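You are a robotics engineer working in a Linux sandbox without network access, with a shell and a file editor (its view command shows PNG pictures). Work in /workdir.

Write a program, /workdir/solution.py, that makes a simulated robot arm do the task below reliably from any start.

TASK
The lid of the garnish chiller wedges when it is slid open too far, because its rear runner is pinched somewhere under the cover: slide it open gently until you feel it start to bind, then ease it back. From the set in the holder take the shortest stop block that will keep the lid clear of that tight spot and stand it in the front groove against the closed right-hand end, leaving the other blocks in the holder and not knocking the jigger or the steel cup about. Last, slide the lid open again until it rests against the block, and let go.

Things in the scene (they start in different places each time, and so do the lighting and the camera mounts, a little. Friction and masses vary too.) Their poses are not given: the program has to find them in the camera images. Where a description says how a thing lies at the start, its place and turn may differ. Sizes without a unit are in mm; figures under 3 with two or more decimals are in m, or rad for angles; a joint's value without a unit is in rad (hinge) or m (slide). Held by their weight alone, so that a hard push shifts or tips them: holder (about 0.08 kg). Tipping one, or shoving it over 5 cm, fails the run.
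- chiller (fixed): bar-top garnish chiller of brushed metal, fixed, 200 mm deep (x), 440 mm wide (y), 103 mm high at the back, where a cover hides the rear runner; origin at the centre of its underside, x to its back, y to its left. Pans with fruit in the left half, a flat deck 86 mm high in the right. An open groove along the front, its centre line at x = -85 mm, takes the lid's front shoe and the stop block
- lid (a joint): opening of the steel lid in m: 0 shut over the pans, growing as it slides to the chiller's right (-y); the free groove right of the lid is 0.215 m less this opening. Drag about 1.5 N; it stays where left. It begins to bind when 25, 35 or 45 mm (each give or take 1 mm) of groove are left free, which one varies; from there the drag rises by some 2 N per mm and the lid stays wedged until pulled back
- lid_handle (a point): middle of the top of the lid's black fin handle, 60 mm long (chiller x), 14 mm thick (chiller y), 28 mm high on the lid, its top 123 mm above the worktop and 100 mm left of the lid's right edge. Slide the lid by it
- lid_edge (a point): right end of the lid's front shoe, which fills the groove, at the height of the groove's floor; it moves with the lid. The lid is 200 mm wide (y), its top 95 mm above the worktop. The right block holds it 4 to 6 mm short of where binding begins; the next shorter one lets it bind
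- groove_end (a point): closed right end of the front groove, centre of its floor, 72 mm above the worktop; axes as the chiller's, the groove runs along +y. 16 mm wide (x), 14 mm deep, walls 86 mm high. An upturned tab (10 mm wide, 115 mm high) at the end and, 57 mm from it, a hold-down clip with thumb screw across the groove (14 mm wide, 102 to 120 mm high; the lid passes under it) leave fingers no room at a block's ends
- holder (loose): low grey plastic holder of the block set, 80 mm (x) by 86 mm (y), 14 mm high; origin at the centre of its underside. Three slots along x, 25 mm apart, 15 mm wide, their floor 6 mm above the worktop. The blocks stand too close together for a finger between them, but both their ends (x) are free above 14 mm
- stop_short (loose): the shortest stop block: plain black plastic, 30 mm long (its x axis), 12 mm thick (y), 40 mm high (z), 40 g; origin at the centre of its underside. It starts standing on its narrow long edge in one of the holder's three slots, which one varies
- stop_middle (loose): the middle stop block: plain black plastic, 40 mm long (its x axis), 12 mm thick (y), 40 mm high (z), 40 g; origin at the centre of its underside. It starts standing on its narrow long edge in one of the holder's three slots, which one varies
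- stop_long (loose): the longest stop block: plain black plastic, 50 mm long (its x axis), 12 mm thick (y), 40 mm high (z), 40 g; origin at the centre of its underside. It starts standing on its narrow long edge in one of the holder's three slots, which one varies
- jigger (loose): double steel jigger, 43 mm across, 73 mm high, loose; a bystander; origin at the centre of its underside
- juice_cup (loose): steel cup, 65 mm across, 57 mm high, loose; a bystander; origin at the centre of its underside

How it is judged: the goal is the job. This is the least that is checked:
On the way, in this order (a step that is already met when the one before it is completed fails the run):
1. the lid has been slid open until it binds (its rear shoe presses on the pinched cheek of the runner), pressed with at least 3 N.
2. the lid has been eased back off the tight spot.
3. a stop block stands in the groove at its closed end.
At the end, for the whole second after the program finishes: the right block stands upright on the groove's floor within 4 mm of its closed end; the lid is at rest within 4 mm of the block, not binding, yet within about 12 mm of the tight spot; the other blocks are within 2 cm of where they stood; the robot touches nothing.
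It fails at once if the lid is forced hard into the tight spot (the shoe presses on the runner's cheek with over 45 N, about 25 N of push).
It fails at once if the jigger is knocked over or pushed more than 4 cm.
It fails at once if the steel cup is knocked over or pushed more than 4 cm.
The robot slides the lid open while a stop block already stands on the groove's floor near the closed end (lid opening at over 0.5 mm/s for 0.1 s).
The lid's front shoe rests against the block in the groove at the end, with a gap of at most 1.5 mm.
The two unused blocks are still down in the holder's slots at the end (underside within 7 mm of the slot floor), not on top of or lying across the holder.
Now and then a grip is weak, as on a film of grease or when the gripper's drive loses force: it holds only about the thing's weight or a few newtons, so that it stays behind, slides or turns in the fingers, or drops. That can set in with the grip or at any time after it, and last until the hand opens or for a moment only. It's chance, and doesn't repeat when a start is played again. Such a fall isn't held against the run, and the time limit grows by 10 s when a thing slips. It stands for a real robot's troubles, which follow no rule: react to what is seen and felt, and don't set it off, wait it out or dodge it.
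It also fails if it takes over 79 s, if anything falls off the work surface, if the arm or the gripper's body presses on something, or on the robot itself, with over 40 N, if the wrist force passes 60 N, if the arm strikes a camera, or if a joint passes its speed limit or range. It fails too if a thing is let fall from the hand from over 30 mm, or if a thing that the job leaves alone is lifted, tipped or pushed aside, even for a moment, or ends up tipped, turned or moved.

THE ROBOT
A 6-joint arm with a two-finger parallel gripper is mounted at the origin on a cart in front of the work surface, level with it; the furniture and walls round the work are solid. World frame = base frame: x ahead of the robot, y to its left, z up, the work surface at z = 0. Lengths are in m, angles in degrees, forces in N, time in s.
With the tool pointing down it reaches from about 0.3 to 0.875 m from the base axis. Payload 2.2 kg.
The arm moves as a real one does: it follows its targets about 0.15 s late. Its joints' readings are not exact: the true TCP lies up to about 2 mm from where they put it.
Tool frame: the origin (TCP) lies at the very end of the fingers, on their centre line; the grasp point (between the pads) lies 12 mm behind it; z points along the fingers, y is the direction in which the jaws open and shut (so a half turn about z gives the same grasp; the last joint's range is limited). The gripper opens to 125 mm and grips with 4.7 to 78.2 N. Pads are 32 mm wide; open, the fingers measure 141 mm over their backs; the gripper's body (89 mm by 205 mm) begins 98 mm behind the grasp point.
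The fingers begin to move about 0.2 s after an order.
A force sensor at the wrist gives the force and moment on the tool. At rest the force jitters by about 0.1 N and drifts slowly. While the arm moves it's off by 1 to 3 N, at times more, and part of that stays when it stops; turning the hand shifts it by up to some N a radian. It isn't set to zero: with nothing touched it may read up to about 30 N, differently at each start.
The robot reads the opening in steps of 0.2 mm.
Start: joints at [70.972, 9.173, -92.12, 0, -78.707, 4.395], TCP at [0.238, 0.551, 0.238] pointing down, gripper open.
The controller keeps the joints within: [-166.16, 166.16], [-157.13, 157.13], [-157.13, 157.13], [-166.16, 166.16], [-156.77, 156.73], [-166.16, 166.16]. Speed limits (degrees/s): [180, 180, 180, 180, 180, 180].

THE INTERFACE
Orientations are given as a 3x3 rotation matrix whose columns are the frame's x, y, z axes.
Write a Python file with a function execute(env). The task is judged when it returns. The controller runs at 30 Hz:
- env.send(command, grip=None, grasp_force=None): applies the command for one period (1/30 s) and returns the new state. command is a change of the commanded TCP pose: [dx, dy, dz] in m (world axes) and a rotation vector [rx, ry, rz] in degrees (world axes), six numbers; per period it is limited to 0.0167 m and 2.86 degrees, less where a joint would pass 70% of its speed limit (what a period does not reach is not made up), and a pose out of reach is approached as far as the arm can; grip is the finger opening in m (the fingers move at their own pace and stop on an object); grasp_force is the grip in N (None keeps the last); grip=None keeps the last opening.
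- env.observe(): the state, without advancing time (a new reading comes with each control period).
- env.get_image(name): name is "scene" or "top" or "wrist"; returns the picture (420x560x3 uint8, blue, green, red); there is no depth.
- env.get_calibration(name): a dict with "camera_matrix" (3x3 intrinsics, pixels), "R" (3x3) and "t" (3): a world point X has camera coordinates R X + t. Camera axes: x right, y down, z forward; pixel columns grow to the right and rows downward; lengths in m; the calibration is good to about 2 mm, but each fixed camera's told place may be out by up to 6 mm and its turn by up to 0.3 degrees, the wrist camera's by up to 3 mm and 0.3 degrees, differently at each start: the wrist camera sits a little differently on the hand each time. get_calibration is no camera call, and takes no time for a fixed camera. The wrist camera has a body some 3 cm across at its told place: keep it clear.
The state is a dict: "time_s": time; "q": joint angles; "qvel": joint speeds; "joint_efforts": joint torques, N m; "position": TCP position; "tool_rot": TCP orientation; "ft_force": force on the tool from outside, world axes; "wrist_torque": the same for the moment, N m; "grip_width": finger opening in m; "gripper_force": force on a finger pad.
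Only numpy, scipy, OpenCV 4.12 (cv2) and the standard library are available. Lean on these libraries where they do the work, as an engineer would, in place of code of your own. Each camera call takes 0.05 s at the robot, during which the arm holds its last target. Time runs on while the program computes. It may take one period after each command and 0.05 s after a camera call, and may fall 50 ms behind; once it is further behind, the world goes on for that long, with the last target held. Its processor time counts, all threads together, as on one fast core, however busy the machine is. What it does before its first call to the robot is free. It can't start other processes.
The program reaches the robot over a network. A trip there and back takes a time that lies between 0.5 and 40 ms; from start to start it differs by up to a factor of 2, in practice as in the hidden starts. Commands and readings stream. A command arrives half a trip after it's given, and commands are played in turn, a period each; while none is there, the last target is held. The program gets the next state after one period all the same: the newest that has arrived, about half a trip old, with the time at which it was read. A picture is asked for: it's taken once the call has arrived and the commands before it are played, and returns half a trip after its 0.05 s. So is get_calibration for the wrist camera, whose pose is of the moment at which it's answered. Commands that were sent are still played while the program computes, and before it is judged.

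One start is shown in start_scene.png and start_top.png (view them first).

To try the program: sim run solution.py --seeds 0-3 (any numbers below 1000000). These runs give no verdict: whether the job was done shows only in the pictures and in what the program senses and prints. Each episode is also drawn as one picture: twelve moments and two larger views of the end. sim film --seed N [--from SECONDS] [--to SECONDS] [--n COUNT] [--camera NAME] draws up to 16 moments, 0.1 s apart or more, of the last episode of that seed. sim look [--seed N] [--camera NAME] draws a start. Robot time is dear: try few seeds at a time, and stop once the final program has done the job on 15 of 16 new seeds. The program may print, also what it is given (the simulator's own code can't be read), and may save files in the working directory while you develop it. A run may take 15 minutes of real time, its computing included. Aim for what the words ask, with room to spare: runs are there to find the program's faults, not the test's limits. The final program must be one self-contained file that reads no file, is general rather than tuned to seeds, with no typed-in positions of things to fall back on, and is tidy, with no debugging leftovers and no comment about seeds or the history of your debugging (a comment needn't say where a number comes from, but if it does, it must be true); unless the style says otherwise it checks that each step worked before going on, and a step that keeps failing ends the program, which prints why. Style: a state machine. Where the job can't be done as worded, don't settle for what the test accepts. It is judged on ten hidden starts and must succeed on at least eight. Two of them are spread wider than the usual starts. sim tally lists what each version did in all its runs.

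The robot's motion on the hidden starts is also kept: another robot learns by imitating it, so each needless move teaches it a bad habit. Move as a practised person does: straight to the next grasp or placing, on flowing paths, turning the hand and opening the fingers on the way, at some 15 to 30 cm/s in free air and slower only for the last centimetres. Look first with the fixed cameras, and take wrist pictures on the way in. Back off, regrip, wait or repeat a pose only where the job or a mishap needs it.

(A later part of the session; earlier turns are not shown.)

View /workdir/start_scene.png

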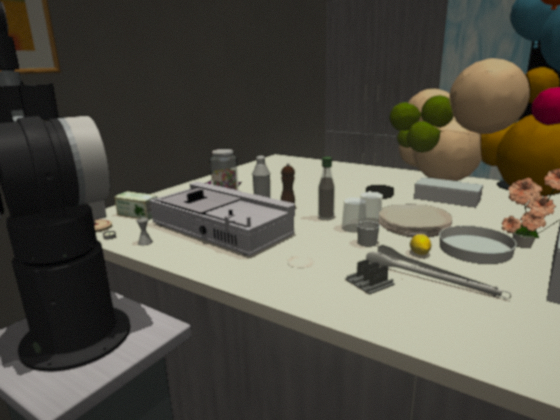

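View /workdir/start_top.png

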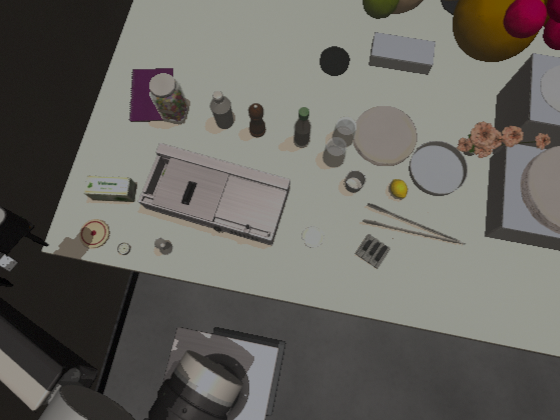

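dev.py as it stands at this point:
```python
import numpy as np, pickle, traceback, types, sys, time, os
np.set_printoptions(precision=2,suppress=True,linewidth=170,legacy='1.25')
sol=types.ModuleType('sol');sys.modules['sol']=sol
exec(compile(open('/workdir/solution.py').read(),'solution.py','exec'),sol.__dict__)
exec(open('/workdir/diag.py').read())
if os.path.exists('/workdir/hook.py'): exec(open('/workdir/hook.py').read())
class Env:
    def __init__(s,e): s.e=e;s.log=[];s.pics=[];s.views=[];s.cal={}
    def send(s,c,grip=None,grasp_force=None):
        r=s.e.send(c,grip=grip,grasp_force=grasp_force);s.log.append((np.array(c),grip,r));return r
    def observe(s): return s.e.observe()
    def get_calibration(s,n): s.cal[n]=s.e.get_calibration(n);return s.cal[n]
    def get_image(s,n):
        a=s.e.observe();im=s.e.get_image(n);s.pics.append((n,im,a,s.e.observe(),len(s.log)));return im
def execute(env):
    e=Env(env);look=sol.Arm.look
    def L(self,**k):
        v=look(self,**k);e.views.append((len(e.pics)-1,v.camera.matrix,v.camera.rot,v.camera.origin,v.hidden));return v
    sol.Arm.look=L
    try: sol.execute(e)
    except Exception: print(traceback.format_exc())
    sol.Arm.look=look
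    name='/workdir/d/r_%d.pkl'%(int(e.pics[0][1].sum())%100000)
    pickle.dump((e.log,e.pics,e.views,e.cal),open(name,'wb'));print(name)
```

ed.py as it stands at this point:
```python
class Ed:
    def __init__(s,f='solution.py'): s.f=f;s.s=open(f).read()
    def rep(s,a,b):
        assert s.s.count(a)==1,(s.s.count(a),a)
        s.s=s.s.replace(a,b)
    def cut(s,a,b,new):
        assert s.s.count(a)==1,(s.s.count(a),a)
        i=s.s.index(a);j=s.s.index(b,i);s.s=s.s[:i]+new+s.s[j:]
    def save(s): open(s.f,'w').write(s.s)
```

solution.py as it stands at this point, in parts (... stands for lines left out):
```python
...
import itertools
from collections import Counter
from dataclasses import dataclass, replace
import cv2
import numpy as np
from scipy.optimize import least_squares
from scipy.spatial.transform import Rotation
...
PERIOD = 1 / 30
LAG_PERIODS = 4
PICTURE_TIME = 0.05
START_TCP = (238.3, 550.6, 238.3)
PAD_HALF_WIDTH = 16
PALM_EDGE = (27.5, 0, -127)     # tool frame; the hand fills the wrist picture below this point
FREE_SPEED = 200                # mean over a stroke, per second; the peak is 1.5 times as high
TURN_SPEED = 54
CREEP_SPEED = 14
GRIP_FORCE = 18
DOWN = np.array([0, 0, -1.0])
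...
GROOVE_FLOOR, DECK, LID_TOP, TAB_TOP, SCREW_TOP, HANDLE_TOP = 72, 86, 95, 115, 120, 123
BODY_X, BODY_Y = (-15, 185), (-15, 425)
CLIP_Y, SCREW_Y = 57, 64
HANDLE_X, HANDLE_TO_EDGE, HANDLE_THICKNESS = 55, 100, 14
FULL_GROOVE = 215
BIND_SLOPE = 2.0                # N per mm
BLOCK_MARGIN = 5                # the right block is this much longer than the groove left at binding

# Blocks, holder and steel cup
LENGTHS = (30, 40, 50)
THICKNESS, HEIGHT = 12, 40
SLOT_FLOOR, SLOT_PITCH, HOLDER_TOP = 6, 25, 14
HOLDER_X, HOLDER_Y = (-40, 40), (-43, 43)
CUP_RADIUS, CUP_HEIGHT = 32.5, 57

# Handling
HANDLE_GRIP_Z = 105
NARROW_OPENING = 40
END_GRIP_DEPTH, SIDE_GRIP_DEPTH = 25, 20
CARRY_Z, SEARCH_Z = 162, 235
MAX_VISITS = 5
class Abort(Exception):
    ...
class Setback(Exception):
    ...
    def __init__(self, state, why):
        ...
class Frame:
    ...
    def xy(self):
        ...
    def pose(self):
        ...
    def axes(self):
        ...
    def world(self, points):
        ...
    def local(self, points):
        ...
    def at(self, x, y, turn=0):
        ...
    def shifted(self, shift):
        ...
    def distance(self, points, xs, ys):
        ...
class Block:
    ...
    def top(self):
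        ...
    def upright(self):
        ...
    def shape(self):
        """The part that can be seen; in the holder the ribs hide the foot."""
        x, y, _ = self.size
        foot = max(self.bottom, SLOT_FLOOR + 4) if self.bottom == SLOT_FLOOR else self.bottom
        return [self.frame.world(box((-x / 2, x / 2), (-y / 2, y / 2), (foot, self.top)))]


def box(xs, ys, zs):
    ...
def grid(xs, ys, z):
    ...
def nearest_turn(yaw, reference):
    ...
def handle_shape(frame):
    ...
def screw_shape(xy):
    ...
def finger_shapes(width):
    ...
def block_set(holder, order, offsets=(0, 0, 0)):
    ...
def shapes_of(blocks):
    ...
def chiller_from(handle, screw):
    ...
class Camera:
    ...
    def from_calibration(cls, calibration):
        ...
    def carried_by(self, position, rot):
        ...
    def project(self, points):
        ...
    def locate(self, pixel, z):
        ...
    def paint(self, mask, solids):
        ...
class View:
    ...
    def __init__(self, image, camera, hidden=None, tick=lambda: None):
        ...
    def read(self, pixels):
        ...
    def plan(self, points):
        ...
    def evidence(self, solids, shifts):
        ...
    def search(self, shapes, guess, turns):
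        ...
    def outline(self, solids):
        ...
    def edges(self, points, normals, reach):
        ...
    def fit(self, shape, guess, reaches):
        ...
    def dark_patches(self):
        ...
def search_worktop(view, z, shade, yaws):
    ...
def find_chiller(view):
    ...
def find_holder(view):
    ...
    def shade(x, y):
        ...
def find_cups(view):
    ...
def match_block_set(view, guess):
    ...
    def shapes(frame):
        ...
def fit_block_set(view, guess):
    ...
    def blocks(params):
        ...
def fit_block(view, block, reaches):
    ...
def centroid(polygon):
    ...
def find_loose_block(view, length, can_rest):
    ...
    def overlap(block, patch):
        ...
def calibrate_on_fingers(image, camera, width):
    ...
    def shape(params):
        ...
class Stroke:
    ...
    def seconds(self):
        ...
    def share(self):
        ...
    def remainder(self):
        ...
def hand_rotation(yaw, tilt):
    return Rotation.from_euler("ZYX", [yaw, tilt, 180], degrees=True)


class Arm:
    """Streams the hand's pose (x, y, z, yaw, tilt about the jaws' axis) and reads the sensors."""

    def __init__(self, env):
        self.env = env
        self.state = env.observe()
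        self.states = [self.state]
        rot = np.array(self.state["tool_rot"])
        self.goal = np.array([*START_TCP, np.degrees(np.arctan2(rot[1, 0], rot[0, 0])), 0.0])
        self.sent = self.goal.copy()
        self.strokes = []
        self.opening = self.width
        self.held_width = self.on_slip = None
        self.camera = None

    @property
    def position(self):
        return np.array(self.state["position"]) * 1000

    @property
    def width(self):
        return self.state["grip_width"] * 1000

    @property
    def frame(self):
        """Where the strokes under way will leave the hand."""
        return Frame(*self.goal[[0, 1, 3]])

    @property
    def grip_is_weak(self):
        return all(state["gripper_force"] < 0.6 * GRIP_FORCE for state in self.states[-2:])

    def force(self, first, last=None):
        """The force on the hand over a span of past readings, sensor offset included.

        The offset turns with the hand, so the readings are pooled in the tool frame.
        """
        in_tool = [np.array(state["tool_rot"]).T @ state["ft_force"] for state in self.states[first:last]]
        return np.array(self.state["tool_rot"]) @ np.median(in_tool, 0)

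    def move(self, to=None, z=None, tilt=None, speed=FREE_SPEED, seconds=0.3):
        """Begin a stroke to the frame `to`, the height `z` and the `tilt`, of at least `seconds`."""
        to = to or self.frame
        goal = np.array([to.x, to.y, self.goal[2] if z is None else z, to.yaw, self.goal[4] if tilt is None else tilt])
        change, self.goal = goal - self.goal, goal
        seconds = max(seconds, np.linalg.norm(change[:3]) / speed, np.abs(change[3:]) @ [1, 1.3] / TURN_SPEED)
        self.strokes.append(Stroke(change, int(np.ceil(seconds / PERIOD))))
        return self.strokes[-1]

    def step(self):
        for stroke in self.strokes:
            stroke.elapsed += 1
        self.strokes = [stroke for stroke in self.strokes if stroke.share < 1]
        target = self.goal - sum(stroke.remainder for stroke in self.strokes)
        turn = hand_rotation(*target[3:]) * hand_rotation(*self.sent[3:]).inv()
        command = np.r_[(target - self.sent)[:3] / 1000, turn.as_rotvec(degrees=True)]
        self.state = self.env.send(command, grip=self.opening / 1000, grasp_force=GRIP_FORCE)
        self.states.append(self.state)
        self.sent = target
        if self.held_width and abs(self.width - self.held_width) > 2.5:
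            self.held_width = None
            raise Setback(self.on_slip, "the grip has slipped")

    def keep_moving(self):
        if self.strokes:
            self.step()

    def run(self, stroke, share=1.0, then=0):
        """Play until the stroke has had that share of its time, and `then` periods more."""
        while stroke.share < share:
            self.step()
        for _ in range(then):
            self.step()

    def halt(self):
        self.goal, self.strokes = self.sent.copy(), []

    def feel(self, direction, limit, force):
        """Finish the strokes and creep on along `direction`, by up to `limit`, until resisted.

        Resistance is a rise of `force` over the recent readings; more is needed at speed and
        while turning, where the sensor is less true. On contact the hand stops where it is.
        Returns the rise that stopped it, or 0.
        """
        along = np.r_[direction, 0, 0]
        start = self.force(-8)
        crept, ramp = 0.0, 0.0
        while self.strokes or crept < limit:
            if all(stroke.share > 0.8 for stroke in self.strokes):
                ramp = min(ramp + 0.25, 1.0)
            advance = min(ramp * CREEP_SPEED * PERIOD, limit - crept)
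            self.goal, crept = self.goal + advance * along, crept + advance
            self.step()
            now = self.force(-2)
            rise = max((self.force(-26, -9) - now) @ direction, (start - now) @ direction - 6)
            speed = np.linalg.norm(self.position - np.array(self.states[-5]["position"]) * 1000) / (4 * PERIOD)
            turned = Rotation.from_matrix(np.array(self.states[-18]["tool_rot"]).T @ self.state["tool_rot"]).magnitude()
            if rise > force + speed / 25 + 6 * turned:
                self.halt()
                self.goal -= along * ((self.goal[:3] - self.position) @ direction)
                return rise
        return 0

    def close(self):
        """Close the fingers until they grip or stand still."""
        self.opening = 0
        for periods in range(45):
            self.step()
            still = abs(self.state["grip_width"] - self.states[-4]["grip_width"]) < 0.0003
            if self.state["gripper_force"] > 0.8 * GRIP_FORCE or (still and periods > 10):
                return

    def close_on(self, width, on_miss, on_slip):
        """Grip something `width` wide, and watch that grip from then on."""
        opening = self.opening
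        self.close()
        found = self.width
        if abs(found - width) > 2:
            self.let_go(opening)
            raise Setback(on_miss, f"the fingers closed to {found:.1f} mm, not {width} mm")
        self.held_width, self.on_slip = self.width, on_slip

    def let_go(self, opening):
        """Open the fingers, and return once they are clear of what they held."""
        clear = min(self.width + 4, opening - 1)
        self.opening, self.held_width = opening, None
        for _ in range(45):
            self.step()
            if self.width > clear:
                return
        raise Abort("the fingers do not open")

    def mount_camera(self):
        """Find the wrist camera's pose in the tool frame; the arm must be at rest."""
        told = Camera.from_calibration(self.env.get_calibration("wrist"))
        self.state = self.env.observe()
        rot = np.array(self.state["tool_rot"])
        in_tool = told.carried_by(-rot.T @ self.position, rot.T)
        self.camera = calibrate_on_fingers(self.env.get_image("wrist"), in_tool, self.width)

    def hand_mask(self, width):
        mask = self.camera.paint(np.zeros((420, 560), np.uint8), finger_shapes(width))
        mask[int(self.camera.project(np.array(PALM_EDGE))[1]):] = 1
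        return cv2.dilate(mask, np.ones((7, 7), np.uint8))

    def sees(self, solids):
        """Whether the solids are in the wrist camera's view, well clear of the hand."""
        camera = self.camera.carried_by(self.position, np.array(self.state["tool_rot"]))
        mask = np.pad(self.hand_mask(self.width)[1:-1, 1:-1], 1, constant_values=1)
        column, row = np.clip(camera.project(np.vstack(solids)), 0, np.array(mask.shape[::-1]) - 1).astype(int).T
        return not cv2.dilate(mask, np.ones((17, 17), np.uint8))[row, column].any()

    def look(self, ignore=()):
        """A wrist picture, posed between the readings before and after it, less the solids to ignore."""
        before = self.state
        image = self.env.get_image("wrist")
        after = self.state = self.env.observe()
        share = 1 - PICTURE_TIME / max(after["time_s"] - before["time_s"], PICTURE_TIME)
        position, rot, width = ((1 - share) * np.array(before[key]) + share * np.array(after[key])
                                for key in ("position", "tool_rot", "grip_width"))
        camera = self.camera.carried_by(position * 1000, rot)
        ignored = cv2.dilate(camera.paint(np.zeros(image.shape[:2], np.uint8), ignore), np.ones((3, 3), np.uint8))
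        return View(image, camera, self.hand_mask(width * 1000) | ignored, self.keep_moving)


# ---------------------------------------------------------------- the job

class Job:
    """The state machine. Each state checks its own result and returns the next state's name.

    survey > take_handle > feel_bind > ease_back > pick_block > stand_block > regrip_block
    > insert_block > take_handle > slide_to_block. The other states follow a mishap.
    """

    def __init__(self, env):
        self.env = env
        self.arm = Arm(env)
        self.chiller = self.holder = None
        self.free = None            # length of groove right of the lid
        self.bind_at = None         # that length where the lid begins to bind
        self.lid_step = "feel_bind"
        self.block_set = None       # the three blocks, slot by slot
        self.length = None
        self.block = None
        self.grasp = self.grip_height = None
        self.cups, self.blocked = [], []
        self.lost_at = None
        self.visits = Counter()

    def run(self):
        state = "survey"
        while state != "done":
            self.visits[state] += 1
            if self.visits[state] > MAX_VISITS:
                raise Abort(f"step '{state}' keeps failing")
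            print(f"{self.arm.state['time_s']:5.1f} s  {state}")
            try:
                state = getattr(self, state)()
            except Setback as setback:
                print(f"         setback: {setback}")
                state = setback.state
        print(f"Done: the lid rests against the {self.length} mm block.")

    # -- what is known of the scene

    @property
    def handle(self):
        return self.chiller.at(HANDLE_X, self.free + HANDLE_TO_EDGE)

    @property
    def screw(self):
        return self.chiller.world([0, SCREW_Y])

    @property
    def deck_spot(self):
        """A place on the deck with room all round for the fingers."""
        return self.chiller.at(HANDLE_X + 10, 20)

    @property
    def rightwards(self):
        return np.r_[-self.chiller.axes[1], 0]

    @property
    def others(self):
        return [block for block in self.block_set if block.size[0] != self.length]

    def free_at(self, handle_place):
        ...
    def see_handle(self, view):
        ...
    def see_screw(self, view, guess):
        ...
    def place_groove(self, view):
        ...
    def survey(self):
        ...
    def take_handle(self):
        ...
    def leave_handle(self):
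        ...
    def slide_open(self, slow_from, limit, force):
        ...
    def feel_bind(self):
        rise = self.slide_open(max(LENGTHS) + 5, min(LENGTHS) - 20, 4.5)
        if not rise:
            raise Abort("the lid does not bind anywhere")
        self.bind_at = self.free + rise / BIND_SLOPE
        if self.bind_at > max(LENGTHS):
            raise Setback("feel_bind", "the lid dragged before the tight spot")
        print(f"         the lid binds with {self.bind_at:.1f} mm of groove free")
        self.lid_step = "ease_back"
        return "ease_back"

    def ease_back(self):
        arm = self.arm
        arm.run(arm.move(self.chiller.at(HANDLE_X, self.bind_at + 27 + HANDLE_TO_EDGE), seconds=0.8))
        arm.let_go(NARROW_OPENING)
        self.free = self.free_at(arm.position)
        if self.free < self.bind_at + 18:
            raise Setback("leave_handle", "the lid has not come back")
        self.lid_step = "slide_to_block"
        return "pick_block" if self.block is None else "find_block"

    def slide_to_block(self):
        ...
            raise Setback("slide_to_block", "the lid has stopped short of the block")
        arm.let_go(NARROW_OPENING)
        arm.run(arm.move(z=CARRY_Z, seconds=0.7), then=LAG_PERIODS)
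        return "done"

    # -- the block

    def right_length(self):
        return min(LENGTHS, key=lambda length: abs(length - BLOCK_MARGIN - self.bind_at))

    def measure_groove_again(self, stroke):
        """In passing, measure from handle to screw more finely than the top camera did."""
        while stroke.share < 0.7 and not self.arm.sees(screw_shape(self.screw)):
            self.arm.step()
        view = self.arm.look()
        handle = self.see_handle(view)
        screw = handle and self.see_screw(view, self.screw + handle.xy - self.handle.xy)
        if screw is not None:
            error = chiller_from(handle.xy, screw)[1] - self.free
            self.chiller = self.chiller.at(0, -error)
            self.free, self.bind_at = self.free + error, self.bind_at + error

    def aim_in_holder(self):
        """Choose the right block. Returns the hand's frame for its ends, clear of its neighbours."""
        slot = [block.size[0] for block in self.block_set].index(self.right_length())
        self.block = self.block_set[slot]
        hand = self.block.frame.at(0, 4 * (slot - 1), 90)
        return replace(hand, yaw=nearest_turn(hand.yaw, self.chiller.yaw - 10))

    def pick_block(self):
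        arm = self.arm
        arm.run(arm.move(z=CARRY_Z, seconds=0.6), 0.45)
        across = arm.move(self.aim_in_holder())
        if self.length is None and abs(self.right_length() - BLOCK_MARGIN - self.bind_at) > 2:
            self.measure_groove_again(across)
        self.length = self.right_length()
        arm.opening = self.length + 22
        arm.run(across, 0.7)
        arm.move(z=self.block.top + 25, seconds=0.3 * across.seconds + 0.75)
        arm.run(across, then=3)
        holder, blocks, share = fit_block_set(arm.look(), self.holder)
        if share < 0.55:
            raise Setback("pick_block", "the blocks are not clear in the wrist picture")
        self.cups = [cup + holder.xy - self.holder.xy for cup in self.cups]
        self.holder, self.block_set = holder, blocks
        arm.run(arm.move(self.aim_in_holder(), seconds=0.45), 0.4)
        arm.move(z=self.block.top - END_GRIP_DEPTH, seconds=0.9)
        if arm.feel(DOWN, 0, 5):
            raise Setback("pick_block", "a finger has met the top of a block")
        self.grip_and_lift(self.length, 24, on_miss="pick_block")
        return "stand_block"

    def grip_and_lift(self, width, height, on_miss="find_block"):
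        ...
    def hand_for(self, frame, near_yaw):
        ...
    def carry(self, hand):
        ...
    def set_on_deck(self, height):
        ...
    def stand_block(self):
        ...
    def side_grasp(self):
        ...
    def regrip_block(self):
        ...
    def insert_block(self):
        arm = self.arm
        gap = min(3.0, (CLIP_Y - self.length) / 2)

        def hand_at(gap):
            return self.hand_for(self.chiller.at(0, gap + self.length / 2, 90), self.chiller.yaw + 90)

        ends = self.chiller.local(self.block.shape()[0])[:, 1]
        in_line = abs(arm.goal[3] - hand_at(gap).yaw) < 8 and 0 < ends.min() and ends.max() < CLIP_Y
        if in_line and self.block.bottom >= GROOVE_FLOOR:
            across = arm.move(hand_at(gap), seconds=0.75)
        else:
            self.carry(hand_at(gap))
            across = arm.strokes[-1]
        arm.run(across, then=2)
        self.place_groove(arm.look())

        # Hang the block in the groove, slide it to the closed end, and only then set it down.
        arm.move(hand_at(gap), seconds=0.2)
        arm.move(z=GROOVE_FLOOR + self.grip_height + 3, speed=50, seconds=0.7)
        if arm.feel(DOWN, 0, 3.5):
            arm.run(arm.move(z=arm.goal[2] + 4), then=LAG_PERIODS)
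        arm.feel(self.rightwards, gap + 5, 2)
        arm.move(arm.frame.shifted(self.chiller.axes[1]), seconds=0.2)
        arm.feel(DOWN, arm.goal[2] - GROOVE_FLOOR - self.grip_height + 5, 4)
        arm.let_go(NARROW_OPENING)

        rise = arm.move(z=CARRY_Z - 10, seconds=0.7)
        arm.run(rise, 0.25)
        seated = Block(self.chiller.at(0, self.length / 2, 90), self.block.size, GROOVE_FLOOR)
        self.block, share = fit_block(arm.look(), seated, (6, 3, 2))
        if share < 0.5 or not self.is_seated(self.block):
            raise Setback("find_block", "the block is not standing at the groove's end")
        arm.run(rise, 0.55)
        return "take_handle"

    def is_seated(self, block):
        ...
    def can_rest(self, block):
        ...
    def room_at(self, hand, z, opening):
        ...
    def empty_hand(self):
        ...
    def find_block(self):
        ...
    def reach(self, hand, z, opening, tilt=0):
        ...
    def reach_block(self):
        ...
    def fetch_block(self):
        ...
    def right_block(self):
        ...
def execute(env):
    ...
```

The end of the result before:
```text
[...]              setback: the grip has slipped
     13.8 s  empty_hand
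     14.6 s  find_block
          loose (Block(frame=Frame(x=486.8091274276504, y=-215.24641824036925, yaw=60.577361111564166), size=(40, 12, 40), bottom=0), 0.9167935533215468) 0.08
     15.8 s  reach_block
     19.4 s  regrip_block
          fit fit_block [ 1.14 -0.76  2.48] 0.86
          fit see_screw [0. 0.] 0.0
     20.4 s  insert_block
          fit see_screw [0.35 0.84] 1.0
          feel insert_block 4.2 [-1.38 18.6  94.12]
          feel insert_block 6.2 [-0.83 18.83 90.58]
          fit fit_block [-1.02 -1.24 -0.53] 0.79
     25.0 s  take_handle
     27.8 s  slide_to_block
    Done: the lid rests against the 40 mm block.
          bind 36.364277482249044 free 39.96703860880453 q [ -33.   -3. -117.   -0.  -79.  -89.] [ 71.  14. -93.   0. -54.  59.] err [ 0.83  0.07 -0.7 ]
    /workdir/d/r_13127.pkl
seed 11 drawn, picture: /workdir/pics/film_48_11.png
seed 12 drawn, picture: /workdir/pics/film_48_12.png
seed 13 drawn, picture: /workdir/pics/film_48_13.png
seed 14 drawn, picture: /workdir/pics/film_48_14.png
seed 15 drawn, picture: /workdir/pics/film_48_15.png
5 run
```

```bash
cd /workdir; F="grep -v -e calibrate -e see_handle -e survey -e slide_open"
(echo "STATE='feel_bind';SPAN=(0.5,2.5)"; cat hook_drop.py; cat <<'E'
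_f2=sol.Arm.feel
def f2(self,d,l,f):
    j=JOB[0]
    if f==2:
        self.run(self.move(seconds=.3));c=j.chiller.local(self.position)[0];w=[]
        for s in(1,-1):
            _feel(self,np.r_[s*j.chiller.axes[0],0],9,2.5);w.append(j.chiller.local(self.position)[0])
            self.run(self.move(self.frame.shifted(-2*s*j.chiller.axes[0]),seconds=.4),then=22)
        print('      WALLS',round(c,2),np.round(w,2),round(np.mean(w),2))
    return _f2(self,d,l,f)
sol.Arm.feel=f2
E
) > hook.py; sim run dev.py --seeds 16-17 | $F
(echo "STATE='stand_block';SPAN=(0.0,0.4)"; cat hook_drop.py) > hook.py; sim run dev.py --seeds 18-20 | $F
(echo "STATE='insert_block';SPAN=(0.1,1.1)"; cat hook_drop.py) > hook.py; sim run dev.py --seeds 21-23 | $F
```

```text
seed 16: ran (34.79 s, 0.2 s of it while the program computed)
  peaks (forces smoothed over 0.04 s; joint_speed as a share of its limit): {'wrist_N': 11.14, 'joint_speed': 0.5}
  printed:
      0.2 s  take_handle
      4.3 s  feel_bind
          forced drop after 2.3666666666666667
          at [ 55.51 135.59 105.59] holder [-148.3 -162.1]
             setback: the grip has slipped
      7.0 s  leave_handle
      7.9 s  take_handle
      9.3 s  feel_bind
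          feel f2 5.0 [ 55.57 123.52 105.72]
             the lid binds with 26.0 mm of groove free
     10.2 s  ease_back
     11.3 s  pick_block
          fit fit_block_set [-0.83 -1.53  0.55  0.38 -0.7 ] 0.97
     15.8 s  stand_block
          feel f2 6.7 [ 60.05  19.6  101.98]
     18.9 s  regrip_block
          fit fit_block [ 0.68 -0.41  0.99] 0.9
          fit see_screw [ 0.26 -0.39] 1.0
     21.3 s  insert_block
          fit see_screw [ 0.58 -0.02] 1.0
          WALLS 0.08 [ 1.94 -2.19] -0.12
          feel f2 3.1 [ 0.01 18.49 95.2 ]
          feel f2 5.4 [ 1.38 18.55 91.87]
          fit fit_block [ 1.3  -2.28 -0.11] 0.8
     28.4 s  take_handle
     31.2 s  slide_to_block
          feel f2 4.1 [ 55.44 130.31 105.54]
    Done: the lid rests against the 30 mm block.
          bind 25.993492049008367 free 30.31277578696657 q [ -29.    0. -115.   -0.  -79.  -91.] [ 71.  24. -88.   0. -54.  61.] err [ 0.84  0.07 -0.56]
    /workdir/d/r_95600.pkl
seed 17: ran (33.52 s, 0.07 s of it while the program computed)
  peaks (forces smoothed over 0.04 s; joint_speed as a share of its limit): {'wrist_N': 13.8, 'joint_speed': 0.53}
  printed:
      0.1 s  take_handle
      4.0 s  feel_bind
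          forced drop after 1.8
          at [ 55.56 147.63 105.64] holder [  31.05 -214.25]
             setback: the grip has slipped
      6.0 s  leave_handle
      6.9 s  take_handle
      8.4 s  feel_bind
          feel f2 4.6 [ 55.56 144.27 105.66]
             the lid binds with 46.6 mm of groove free
      8.7 s  ease_back
      9.8 s  pick_block
          fit fit_block_set [-0.3  -1.63  0.82  0.04 -0.56] 0.98
     14.3 s  stand_block
          feel f2 4.2 [ 60.06  28.96 101.52]
     17.5 s  regrip_block
          fit fit_block [ 0.31 -0.83  0.77] 0.99
          fit see_screw [0.28 1.39] 1.0
     19.9 s  insert_block
          fit see_screw [-0.   -0.12] 0.97
          WALLS 0.33 [ 2.32 -1.84] 0.24
          feel f2 4.1 [ 0.42 24.13 95.32]
          feel f2 5.9 [ 1.53 24.3  92.01]
          fit fit_block [ 1.58 -1.51  0.7 ] 0.64
     27.1 s  take_handle
     29.9 s  slide_to_block
          feel f2 5.4 [ 55.49 150.2  105.54]
    Done: the lid rests against the 50 mm block.
          bind 46.55019491513961 free 50.20265888525381 q [ -40.   -9. -123.   -0.  -79. -102.] [ 71.  24. -93.   0. -57.  60.] err [ 0.83 -0.04 -0.75]
    /workdir/d/r_90992.pkl
seed 16 drawn, picture: /workdir/pics/film_50_16.png
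seed 17 drawn, picture: /workdir/pics/film_50_17.png
2 run
seed 18: ran (34.47 s, 0.2 s of it while the program computed)
  peaks (forces smoothed over 0.04 s; joint_speed as a share of its limit): {'wrist_N': 12.92, 'joint_speed': 0.51}
  printed:
      0.2 s  take_handle
      4.2 s  feel_bind
             the lid binds with 24.9 mm of groove free
      7.6 s  ease_back
      8.6 s  pick_block
          fit fit_block_set [ 0.42 -1.06  0.22 -0.42 -0.92] 0.93
     12.6 s  stand_block
          forced drop after 0.26666666666666666
          at [  55.47 -128.7    96.57] holder [  51.91 -129.43]
             setback: the grip has slipped
     13.1 s  empty_hand
     13.8 s  find_block
          loose (Block(frame=Frame(x=495.7639349400201, y=-253.63119919083093, yaw=0.7762299093082661), size=(30, 12, 40), bottom=6), 0.9088585146933181) 0.15
     15.1 s  pick_block
          fit fit_block_set [-0.14  0.14 -0.02 -0.2   0.02] 0.95
             the grip is weak: setting the block back
     19.1 s  stand_block
          feel set_on_deck 7.0 [ 56.05  19.71 101.54]
     22.1 s  regrip_block
          fit fit_block [-1.04 -0.16  1.8 ] 0.86
          fit see_screw [-0.26 -0.46] 1.0
     24.5 s  insert_block
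          fit see_screw [0.17 0.08] 1.0
          feel insert_block 3.3 [ 0.96 18.34 95.72]
          feel insert_block 7.2 [ 1.28 18.57 92.23]
          fit fit_block [ 0.99 -1.38  1.73] 0.62
     28.1 s  take_handle
     30.9 s  slide_to_block
    Done: the lid rests against the 30 mm block.
          bind 24.90256067920657 free 30.48153685472522 q [ -22.   -4. -119.   -0.  -79.  -89.] [ 71.  16. -93.   0. -55.  69.] err [ 0.85  0.07 -0.67]
    /workdir/d/r_23634.pkl
seed 19: ran (32.78 s, 0.27 s of it while the program computed)
  peaks (forces smoothed over 0.04 s; joint_speed as a share of its limit): {'wrist_N': 13.81, 'joint_speed': 0.53}
  printed:
      0.2 s  take_handle
      4.1 s  feel_bind
             the lid binds with 44.6 mm of groove free
      6.4 s  ease_back
      7.5 s  pick_block
          fit fit_block_set [ 1.06  0.45 -0.88  0.06  0.23] 0.86
     12.1 s  stand_block
          forced drop after 0.2
          at [ 153.96 -246.68   79.57] holder [ 151.08 -247.4 ]
             setback: the grip has slipped
     12.6 s  empty_hand
     13.4 s  find_block
          loose (Block(frame=Frame(x=512.6899282249999, y=-438.6420739905824, yaw=-1.0113862240683364), size=(50, 12, 40), bottom=6), 0.9194901263207289) 0.11
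     14.6 s  pick_block
          fit fit_block_set [ 0.64  0.34 -0.04  0.17  0.06] 0.91
     17.4 s  stand_block
          feel set_on_deck 4.4 [ 56.01  29.04 101.35]
     20.5 s  regrip_block
          fit fit_block [-1.16 -0.49  0.95] 0.99
          fit see_screw [-0.18 -0.79] 0.97
     22.8 s  insert_block
          fit see_screw [0.12 0.1 ] 0.94
          feel insert_block 2.6 [ 0.07 24.63 94.94]
          feel insert_block 6.7 [ 2.05 24.93 92.05]
          fit fit_block [ 1.38 -1.95  0.57] 0.71
     26.4 s  take_handle
     29.2 s  slide_to_block
    Done: the lid rests against the 50 mm block.
          bind 44.56591377283328 free 50.56214482625754 q [ -37.  -11. -126.   -0.  -80.  -93.] [ 71.  30. -82.   0. -60.  55.] err [ 0.81  0.04 -0.78]
    /workdir/d/r_14714.pkl
seed 20: ran (45.27 s, 0.22 s of it while the program computed)
  peaks (forces smoothed over 0.04 s; joint_speed as a share of its limit): {'wrist_N': 9.1, 'joint_speed': 0.59}
  printed:
      0.2 s  take_handle
      3.9 s  feel_bind
             the lid binds with 45.0 mm of groove free
      6.3 s  ease_back
      7.3 s  pick_block
          fit fit_block_set [ 1.24  0.11 -0.1  -0.19  0.12] 0.99
     11.3 s  stand_block
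          forced drop after 0.3
          at [ -97.02 -119.56  104.99] holder [-87.17 -92.  ]
             setback: the grip has slipped
     11.9 s  empty_hand
     12.7 s  find_block
          loose (Block(frame=Frame(x=471.1399105257202, y=-284.2643145385195, yaw=54.560655708833075), size=(50, 40, 12), bottom=0), 0.9273632356023518) 0.16
     13.9 s  fetch_block
          feel set_on_deck 4.2 [65.88 19.57 89.12]
     21.7 s  right_block
          fit fit_block [0.94 0.69 0.07] 0.96
          feel set_on_deck 4.3 [ 65.37  13.2  105.53]
     29.6 s  reach_block
     33.1 s  regrip_block
          fit fit_block [ 0.18 -1.21  0.42] 0.94
          fit see_screw [0. 0.] 0.0
     34.1 s  insert_block
          fit see_screw [ 1.2 -0.1] 1.0
          feel insert_block 4.4 [-0.27 24.26 94.83]
          feel insert_block 4.1 [-0.25 24.28 94.86]
          fit fit_block [-0.04 -0.87  0.18] 0.8
     38.9 s  take_handle
     41.7 s  slide_to_block
    Done: the lid rests against the 50 mm block.
          bind 44.97773967146995 free 50.654609577910236 q [ -29.   -9. -123.  -43.  -95. -101.] [ 71.  33. -78.  38. -53. 134.] err [ 0.81  0.11 -0.67]
    /workdir/d/r_83815.pkl
seed 18 drawn, picture: /workdir/pics/film_53_18.png
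seed 19 drawn, picture: /workdir/pics/film_53_19.png
seed 20 drawn, picture: /workdir/pics/film_53_20.png
3 run
seed 21: ran (37.47 s, 0.23 s of it while the program computed)
  peaks (forces smoothed over 0.04 s; joint_speed as a share of its limit): {'wrist_N': 10.83, 'joint_speed': 0.5}
  printed:
      0.2 s  take_handle
      4.3 s  feel_bind
             the lid binds with 26.6 mm of groove free
      7.8 s  ease_back
      8.9 s  pick_block
          fit fit_block_set [ 0.28  0.06 -0.14 -0.15  0.46] 0.92
     13.3 s  stand_block
          feel set_on_deck 4.1 [ 59.93  19.66 101.83]
     16.4 s  regrip_block
          fit fit_block [ 0.03 -0.05  1.71] 0.79
          fit see_screw [0.31 1.88] 1.0
     18.7 s  insert_block
          forced drop after 0.13333333333333333
          at [ 49.97  21.13 115.44] holder [ -48.07 -208.14]
             setback: the grip has slipped
     19.1 s  empty_hand
          feel empty_hand 6.1 [ 66.55  19.99 115.38]
     22.6 s  find_block
          loose (Block(frame=Frame(x=604.4387071781314, y=-109.02796652311896, yaw=82.81591376770938), size=(30, 12, 40), bottom=86), 0.8673187258989457) 0.1
     23.9 s  reach_block
     25.6 s  regrip_block
          fit fit_block [-0.5  -0.72  0.67] 0.69
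          fit see_screw [-0.05  0.01] 1.0
     26.6 s  insert_block
          fit see_screw [ 0.45 -0.36] 1.0
          feel insert_block 2.5 [ 0.58 18.96 95.32]
          feel insert_block 4.9 [ 0.36 18.98 91.66]
          fit fit_block [ 0.23 -1.26  1.52] 0.7
     31.0 s  take_handle
     33.9 s  slide_to_block
    Done: the lid rests against the 30 mm block.
          bind 26.638448703832694 free 30.347121060857432 q [ -32.    2. -109.   -0.  -79.  -89.] [ 71.  20. -90.   0. -55.  64.] err [ 0.83  0.06 -0.62]
    /workdir/d/r_64194.pkl
seed 22: ran (35.38 s, 0.16 s of it while the program computed)
  peaks (forces smoothed over 0.04 s; joint_speed as a share of its limit): {'wrist_N': 16.27, 'joint_speed': 0.52}
  printed:
      0.1 s  take_handle
      3.8 s  feel_bind
             the lid binds with 27.6 mm of groove free
      7.4 s  ease_back
      8.4 s  pick_block
          fit fit_block_set [ 0.6  -0.74  0.46 -0.19 -0.14] 0.88
     12.4 s  stand_block
          feel set_on_deck 5.0 [ 52.15  19.17 106.58]
     14.9 s  regrip_block
          fit fit_block [ 0.55 -0.58  1.97] 0.79
          fit see_screw [0.51 1.43] 1.0
     17.2 s  insert_block
          forced drop after 0.43333333333333335
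          at [ 19.74  22.11 114.73] holder [ 106.1  -154.79]
             setback: the grip has slipped
     18.0 s  empty_hand
          feel empty_hand 5.5 [ 65.23  19.87 112.74]
     21.6 s  find_block
          loose (Block(frame=Frame(x=541.1455398775707, y=-80.15818748947095, yaw=94.16597799276356), size=(30, 12, 40), bottom=86), 0.8674600900281059) 0.11
     22.8 s  reach_block
     24.5 s  regrip_block
          fit fit_block [-0.29  0.    1.16] 0.73
          fit see_screw [0.06 0.22] 1.0
     25.5 s  insert_block
          fit see_screw [ 0.21 -0.17] 1.0
          feel insert_block 3.6 [-0.57 18.93 94.47]
          feel insert_block 4.5 [ 1.59 18.94 91.77]
          fit fit_block [ 1.66 -0.64  1.01] 0.71
     29.0 s  take_handle
     31.8 s  slide_to_block
    Done: the lid rests against the 30 mm block.
          bind 27.565653273318713 free 30.366890339189524 q [ -17.   -4. -118.   -0.  -79.  -99.] [ 71.  24. -93.   0. -57.  44.] err [ 0.81  0.18 -0.71]
    /workdir/d/r_23274.pkl
seed 23: ran (38.54 s, 0.17 s of it while the program computed)
  peaks (forces smoothed over 0.04 s; joint_speed as a share of its limit): {'wrist_N': 19.05, 'joint_speed': 0.51}
  printed:
      0.1 s  take_handle
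      4.1 s  feel_bind
             the lid binds with 24.4 mm of groove free
      7.7 s  ease_back
      8.8 s  pick_block
          fit fit_block_set [-0.68 -1.01  0.21  0.43 -0.57] 0.97
     12.9 s  stand_block
          feel set_on_deck 4.1 [ 60.21  19.49 101.49]
     15.6 s  regrip_block
          fit fit_block [ 0.25 -0.42  1.44] 0.78
          fit see_screw [ 0.76 -0.44] 1.0
     17.9 s  insert_block
          forced drop after 0.9333333333333333
          fit see_screw [ 0.22 -0.28] 1.0
          at [  1.25  22.59 113.16] holder [ 107.57 -134.65]
             setback: the grip has slipped
     19.2 s  empty_hand
          feel empty_hand 8.9 [ 65.97  19.96 118.41]
     22.7 s  find_block
          loose (Block(frame=Frame(x=540.263184407844, y=-107.94231990797894, yaw=82.96798937711712), size=(30, 12, 40), bottom=86), 0.8830969802771284) 0.12
     24.0 s  reach_block
     25.6 s  regrip_block
          fit fit_block [-0.29 -0.27  0.28] 0.71
          fit see_screw [-0.24  0.28] 1.0
             the grip is weak: setting the block back
     27.7 s  insert_block
          fit see_screw [ 0.07 -0.53] 1.0
          feel insert_block 3.4 [ 0.72 18.2  95.78]
          feel insert_block 7.0 [ 0.67 18.37 92.11]
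          fit fit_block [ 0.77 -0.06  1.55] 0.61
     32.1 s  take_handle
     35.0 s  slide_to_block
    Done: the lid rests against the 30 mm block.
          bind 24.441531122921567 free 30.714287743154102 q [ -23.   -4. -118.   -0.  -79.  -89.] [ 71.  26. -93.   0. -58.  42.] err [ 0.83  0.08 -0.68]
    /workdir/d/r_88408.pkl
seed 21 drawn, picture: /workdir/pics/film_56_21.png
seed 22 drawn, picture: /workdir/pics/film_56_22.png
seed 23 drawn, picture: /workdir/pics/film_56_23.png
3 run
```

```bash
cd /workdir; cat > t9.py <<'E'
import solution as S,pickle,sys,numpy as np,cv2
log,pics,views,cal=pickle.load(open('d/r_23274.pkl','rb'))
a=pics[3][1];o=[]
for n in '23274 88408 23634 90992 96738 95600 14714 83815'.split():
    log,pics,views,cal=pickle.load(open(f'd/r_{n}.pkl','rb'))
    o.append(((cv2.resize(pics[-2][1][150:350,230:380],None,fx=2.8,fy=2.8,interpolation=cv2.INTER_CUBIC)/255.)**.6*255).astype(np.uint8))
m=np.vstack([np.hstack(o[:4]),np.hstack(o[4:])]);top=np.zeros((420,m.shape[1],3),np.uint8);top[:,:560]=a
cv2.imwrite('m.png',np.vstack([top,m]))
E
python3 t9.py
```

View /workdir/m.png

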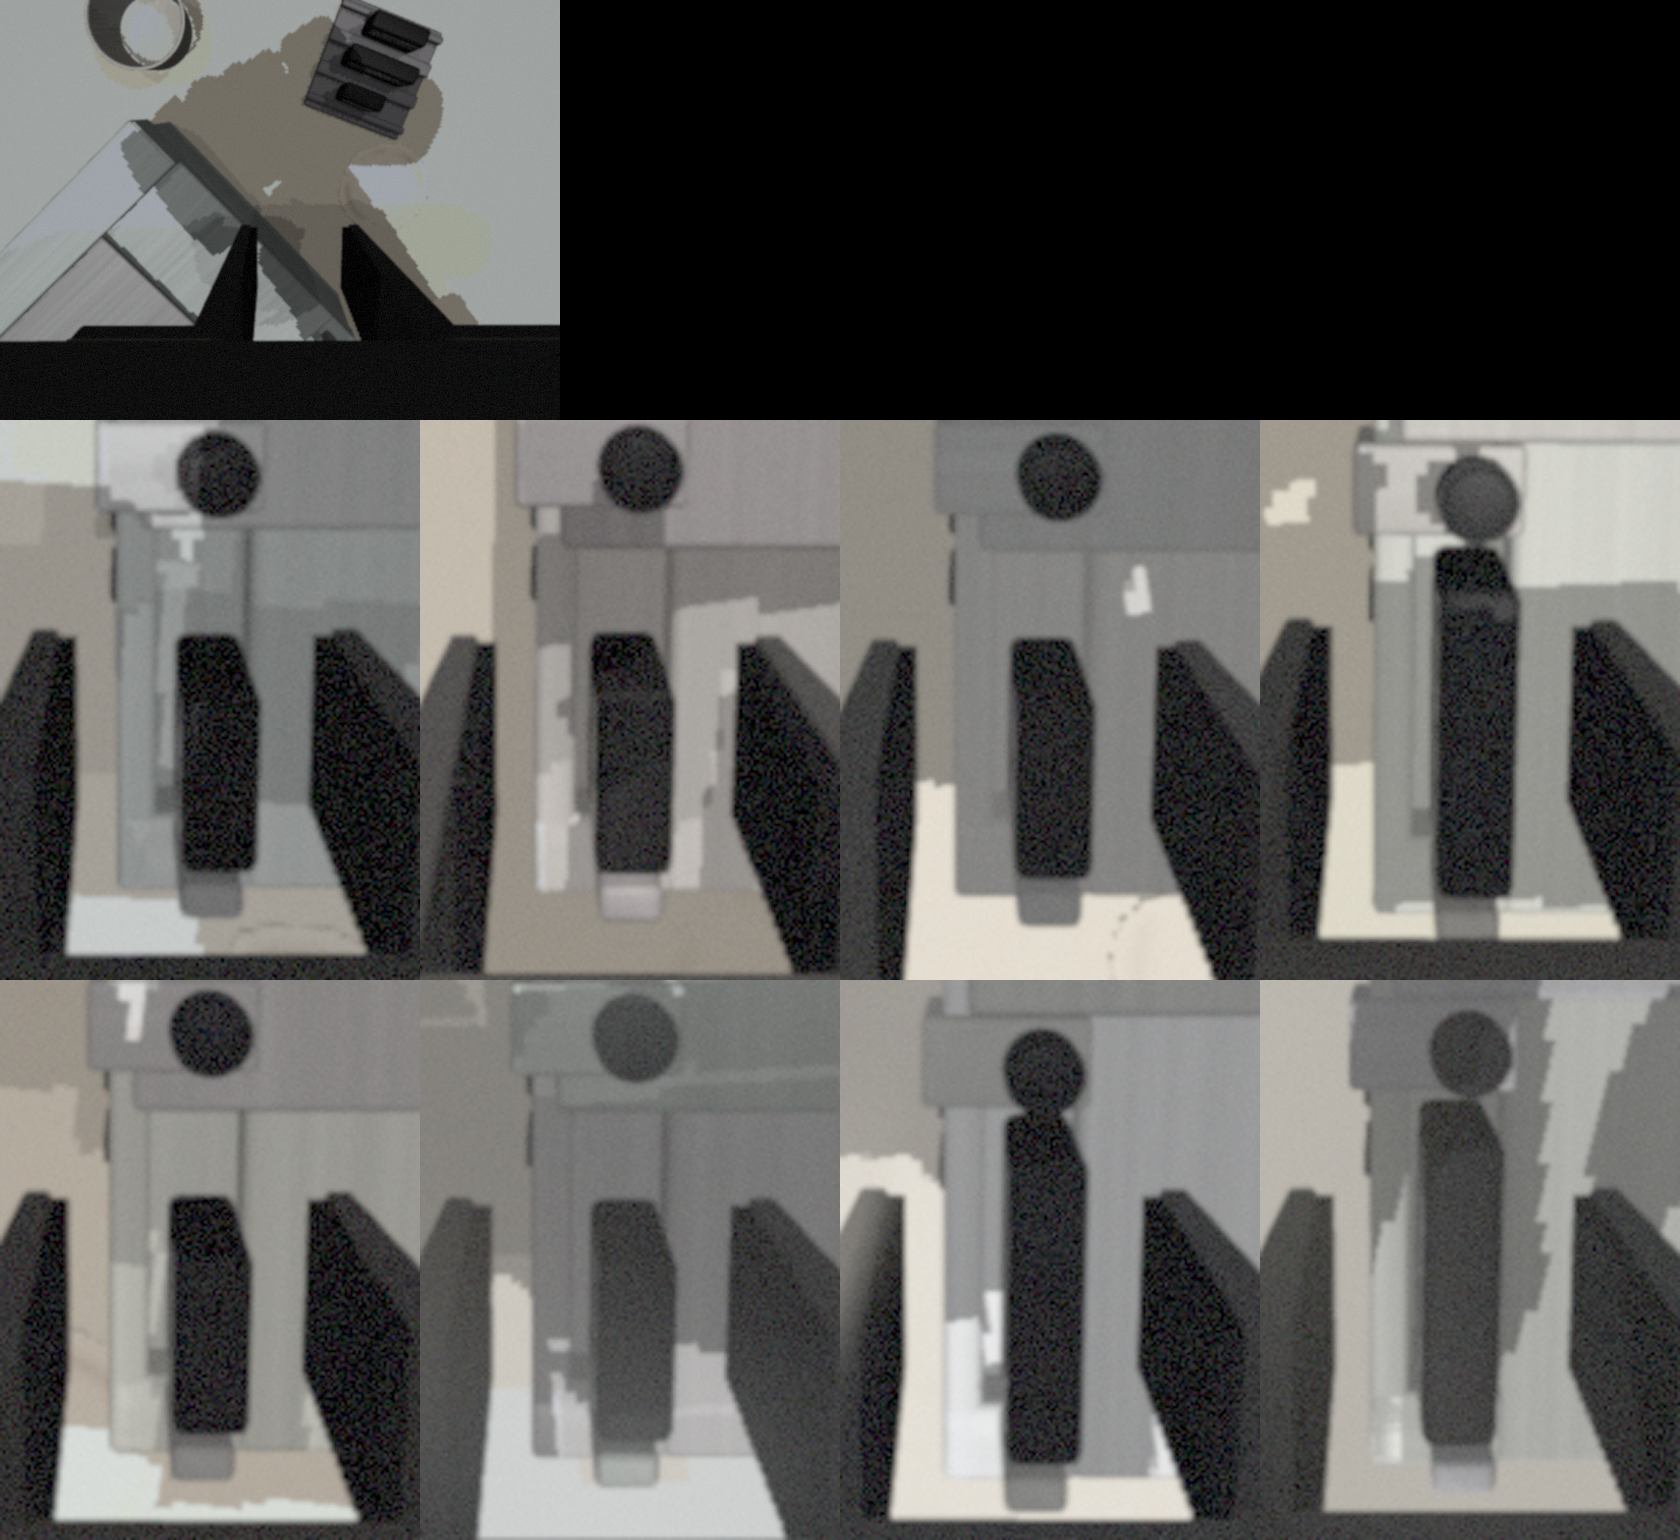

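```bash
cd /workdir; python3 - <<'E'
from ed import Ed
e=Ed()
e.cut('''        """The part that can be seen; in the holder''','''

def box(''','''        """The part that can be seen, with its edges broken; in the holder the ribs hide the foot."""
        hidden = 3 if self.bottom == SLOT_FLOOR else 0
        half = (np.array(self.size) - [0, 0, hidden]) / 2
        faces = [box(*np.outer(half - CHAMFER * (1 - axis), (-1, 1))) for axis in np.eye(3)]
        return [self.frame.world(np.vstack(faces) + [0, 0, self.top - half[2]])]
''')
e.rep("THICKNESS, HEIGHT = 12, 40","THICKNESS, HEIGHT, CHAMFER = 12, 40, 1.5")
e.cut("    def sees(","    def look(","")
e.cut("    def measure_groove_again","    def aim_in_holder",'''    def measure_groove(self):
        """The binding place lies between two blocks' places: measure from handle to screw more finely."""
        arm = self.arm
        arm.run(arm.move(z=CARRY_Z + 15, seconds=0.7), 0.45)
        arm.run(arm.move(self.handle.at(-30, -20), seconds=0.45), then=2)
        view = arm.look()
        handle = self.see_handle(view)
        screw = handle and self.see_screw(view, self.screw + handle.xy - self.handle.xy)
        if screw is None:
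            raise Setback("measure_groove", "the handle and the thumb screw are not both in view")
        self.chiller, free = chiller_from(handle.xy, screw)
        self.free, self.bind_at = free, self.bind_at + free - self.free
        print(f"         the lid binds with {self.bind_at:.1f} mm of groove free")
        return "pick_block"

''')
e.cut("    def right_length","    def measure_groove","")
e.rep('''    @property
    def others(''','''    @property
    def length(self):
        """Of the shortest block that keeps the lid off the tight spot."""
        return min(LENGTHS, key=lambda length: abs(length - BLOCK_MARGIN - self.chosen_for))

    @property
    def others('''.replace("chosen_for","bind_at"))
e.rep("        self.length = None\n","")
e.rep("index(self.right_length())","index(self.length)")
e.rep("""        if self.length is None and abs(self.right_length() - BLOCK_MARGIN - self.bind_at) > 2:
            self.measure_groove_again(across)
        self.length = self.right_length()
""","")
e.rep('''        return "pick_block" if self.block is None else "find_block"
''','''        if self.block is not None:
            return "find_block"
        return "pick_block" if abs(self.length - BLOCK_MARGIN - self.bind_at) < 2.7 else "measure_groove"
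''')
e.rep("if self.bind_at > max(LENGTHS):","if self.bind_at > max(LENGTHS) + 2:")
e.rep("""        arm.move(arm.frame.shifted(self.chiller.axes[1]), seconds=0.2)
        arm.feel(DOWN, arm.goal[2] - GROOVE_FLOOR - self.grip_height + 5, 4)""","""        arm.move(arm.frame.shifted(1.2 * self.chiller.axes[1]), seconds=0.2)
        arm.feel(DOWN, arm.goal[2] - GROOVE_FLOOR - self.grip_height + 5, 5.5)""")
e.save()
E
cat > t10.py <<'E'
import solution as S,pickle,sys,numpy as np,cv2
np.set_printoptions(precision=2,suppress=True,legacy='1.25',linewidth=170)
for ch in (0.01,.7,1,1.3,1.6,2):
  S.CHAMFER=ch;o=[]
  for n,L in zip('23274 88408 23634 90992 96738 95600 14714 83815 17923 13520'.split(),(30,30,30,50,30,30,50,50,40,40)):
    log,pics,views,cal=pickle.load(open(f'd/r_{n}.pkl','rb'))
    k,K,R,c,hid=views[-2];v=S.View(pics[k][1],S.Camera(K,R,c),hid);s=pics[k][2]
    f=S.Frame(*s['position'][:2]*1e3,np.degrees(np.arctan2(s['tool_rot'][1,0],s['tool_rot'][0,0])))
    b,sh=S.fit_block(v,S.Block(f.at(-4 if L==30 else 0,0),(L,12,40),72),(6,3,2));o.append((sh,b.frame.yaw-f.yaw))
  o=np.array(o);print(ch,o[:,0],o[:,1].mean().round(2))
E
python3 t10.py
```

```text
0.01 [0.71 0.62 0.63 0.64 0.57 0.82 0.7  0.79 0.84 0.72] 0.88
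0.7 [0.79 0.73 0.76 0.67 0.69 0.8  0.76 0.82 0.95 0.83] 0.66
1 [0.84 0.77 0.79 0.71 0.84 0.84 0.74 0.86 1.   0.87] 0.56
1.3 [0.85 0.81 0.85 0.75 0.87 0.86 0.78 0.86 1.   0.87] 0.36
1.6 [0.86 0.82 0.84 0.74 0.89 0.86 0.8  0.85 1.   0.9 ] 0.24
2 [0.86 0.8  0.84 0.76 0.88 0.86 0.81 0.85 0.98 0.92] 0.07
```

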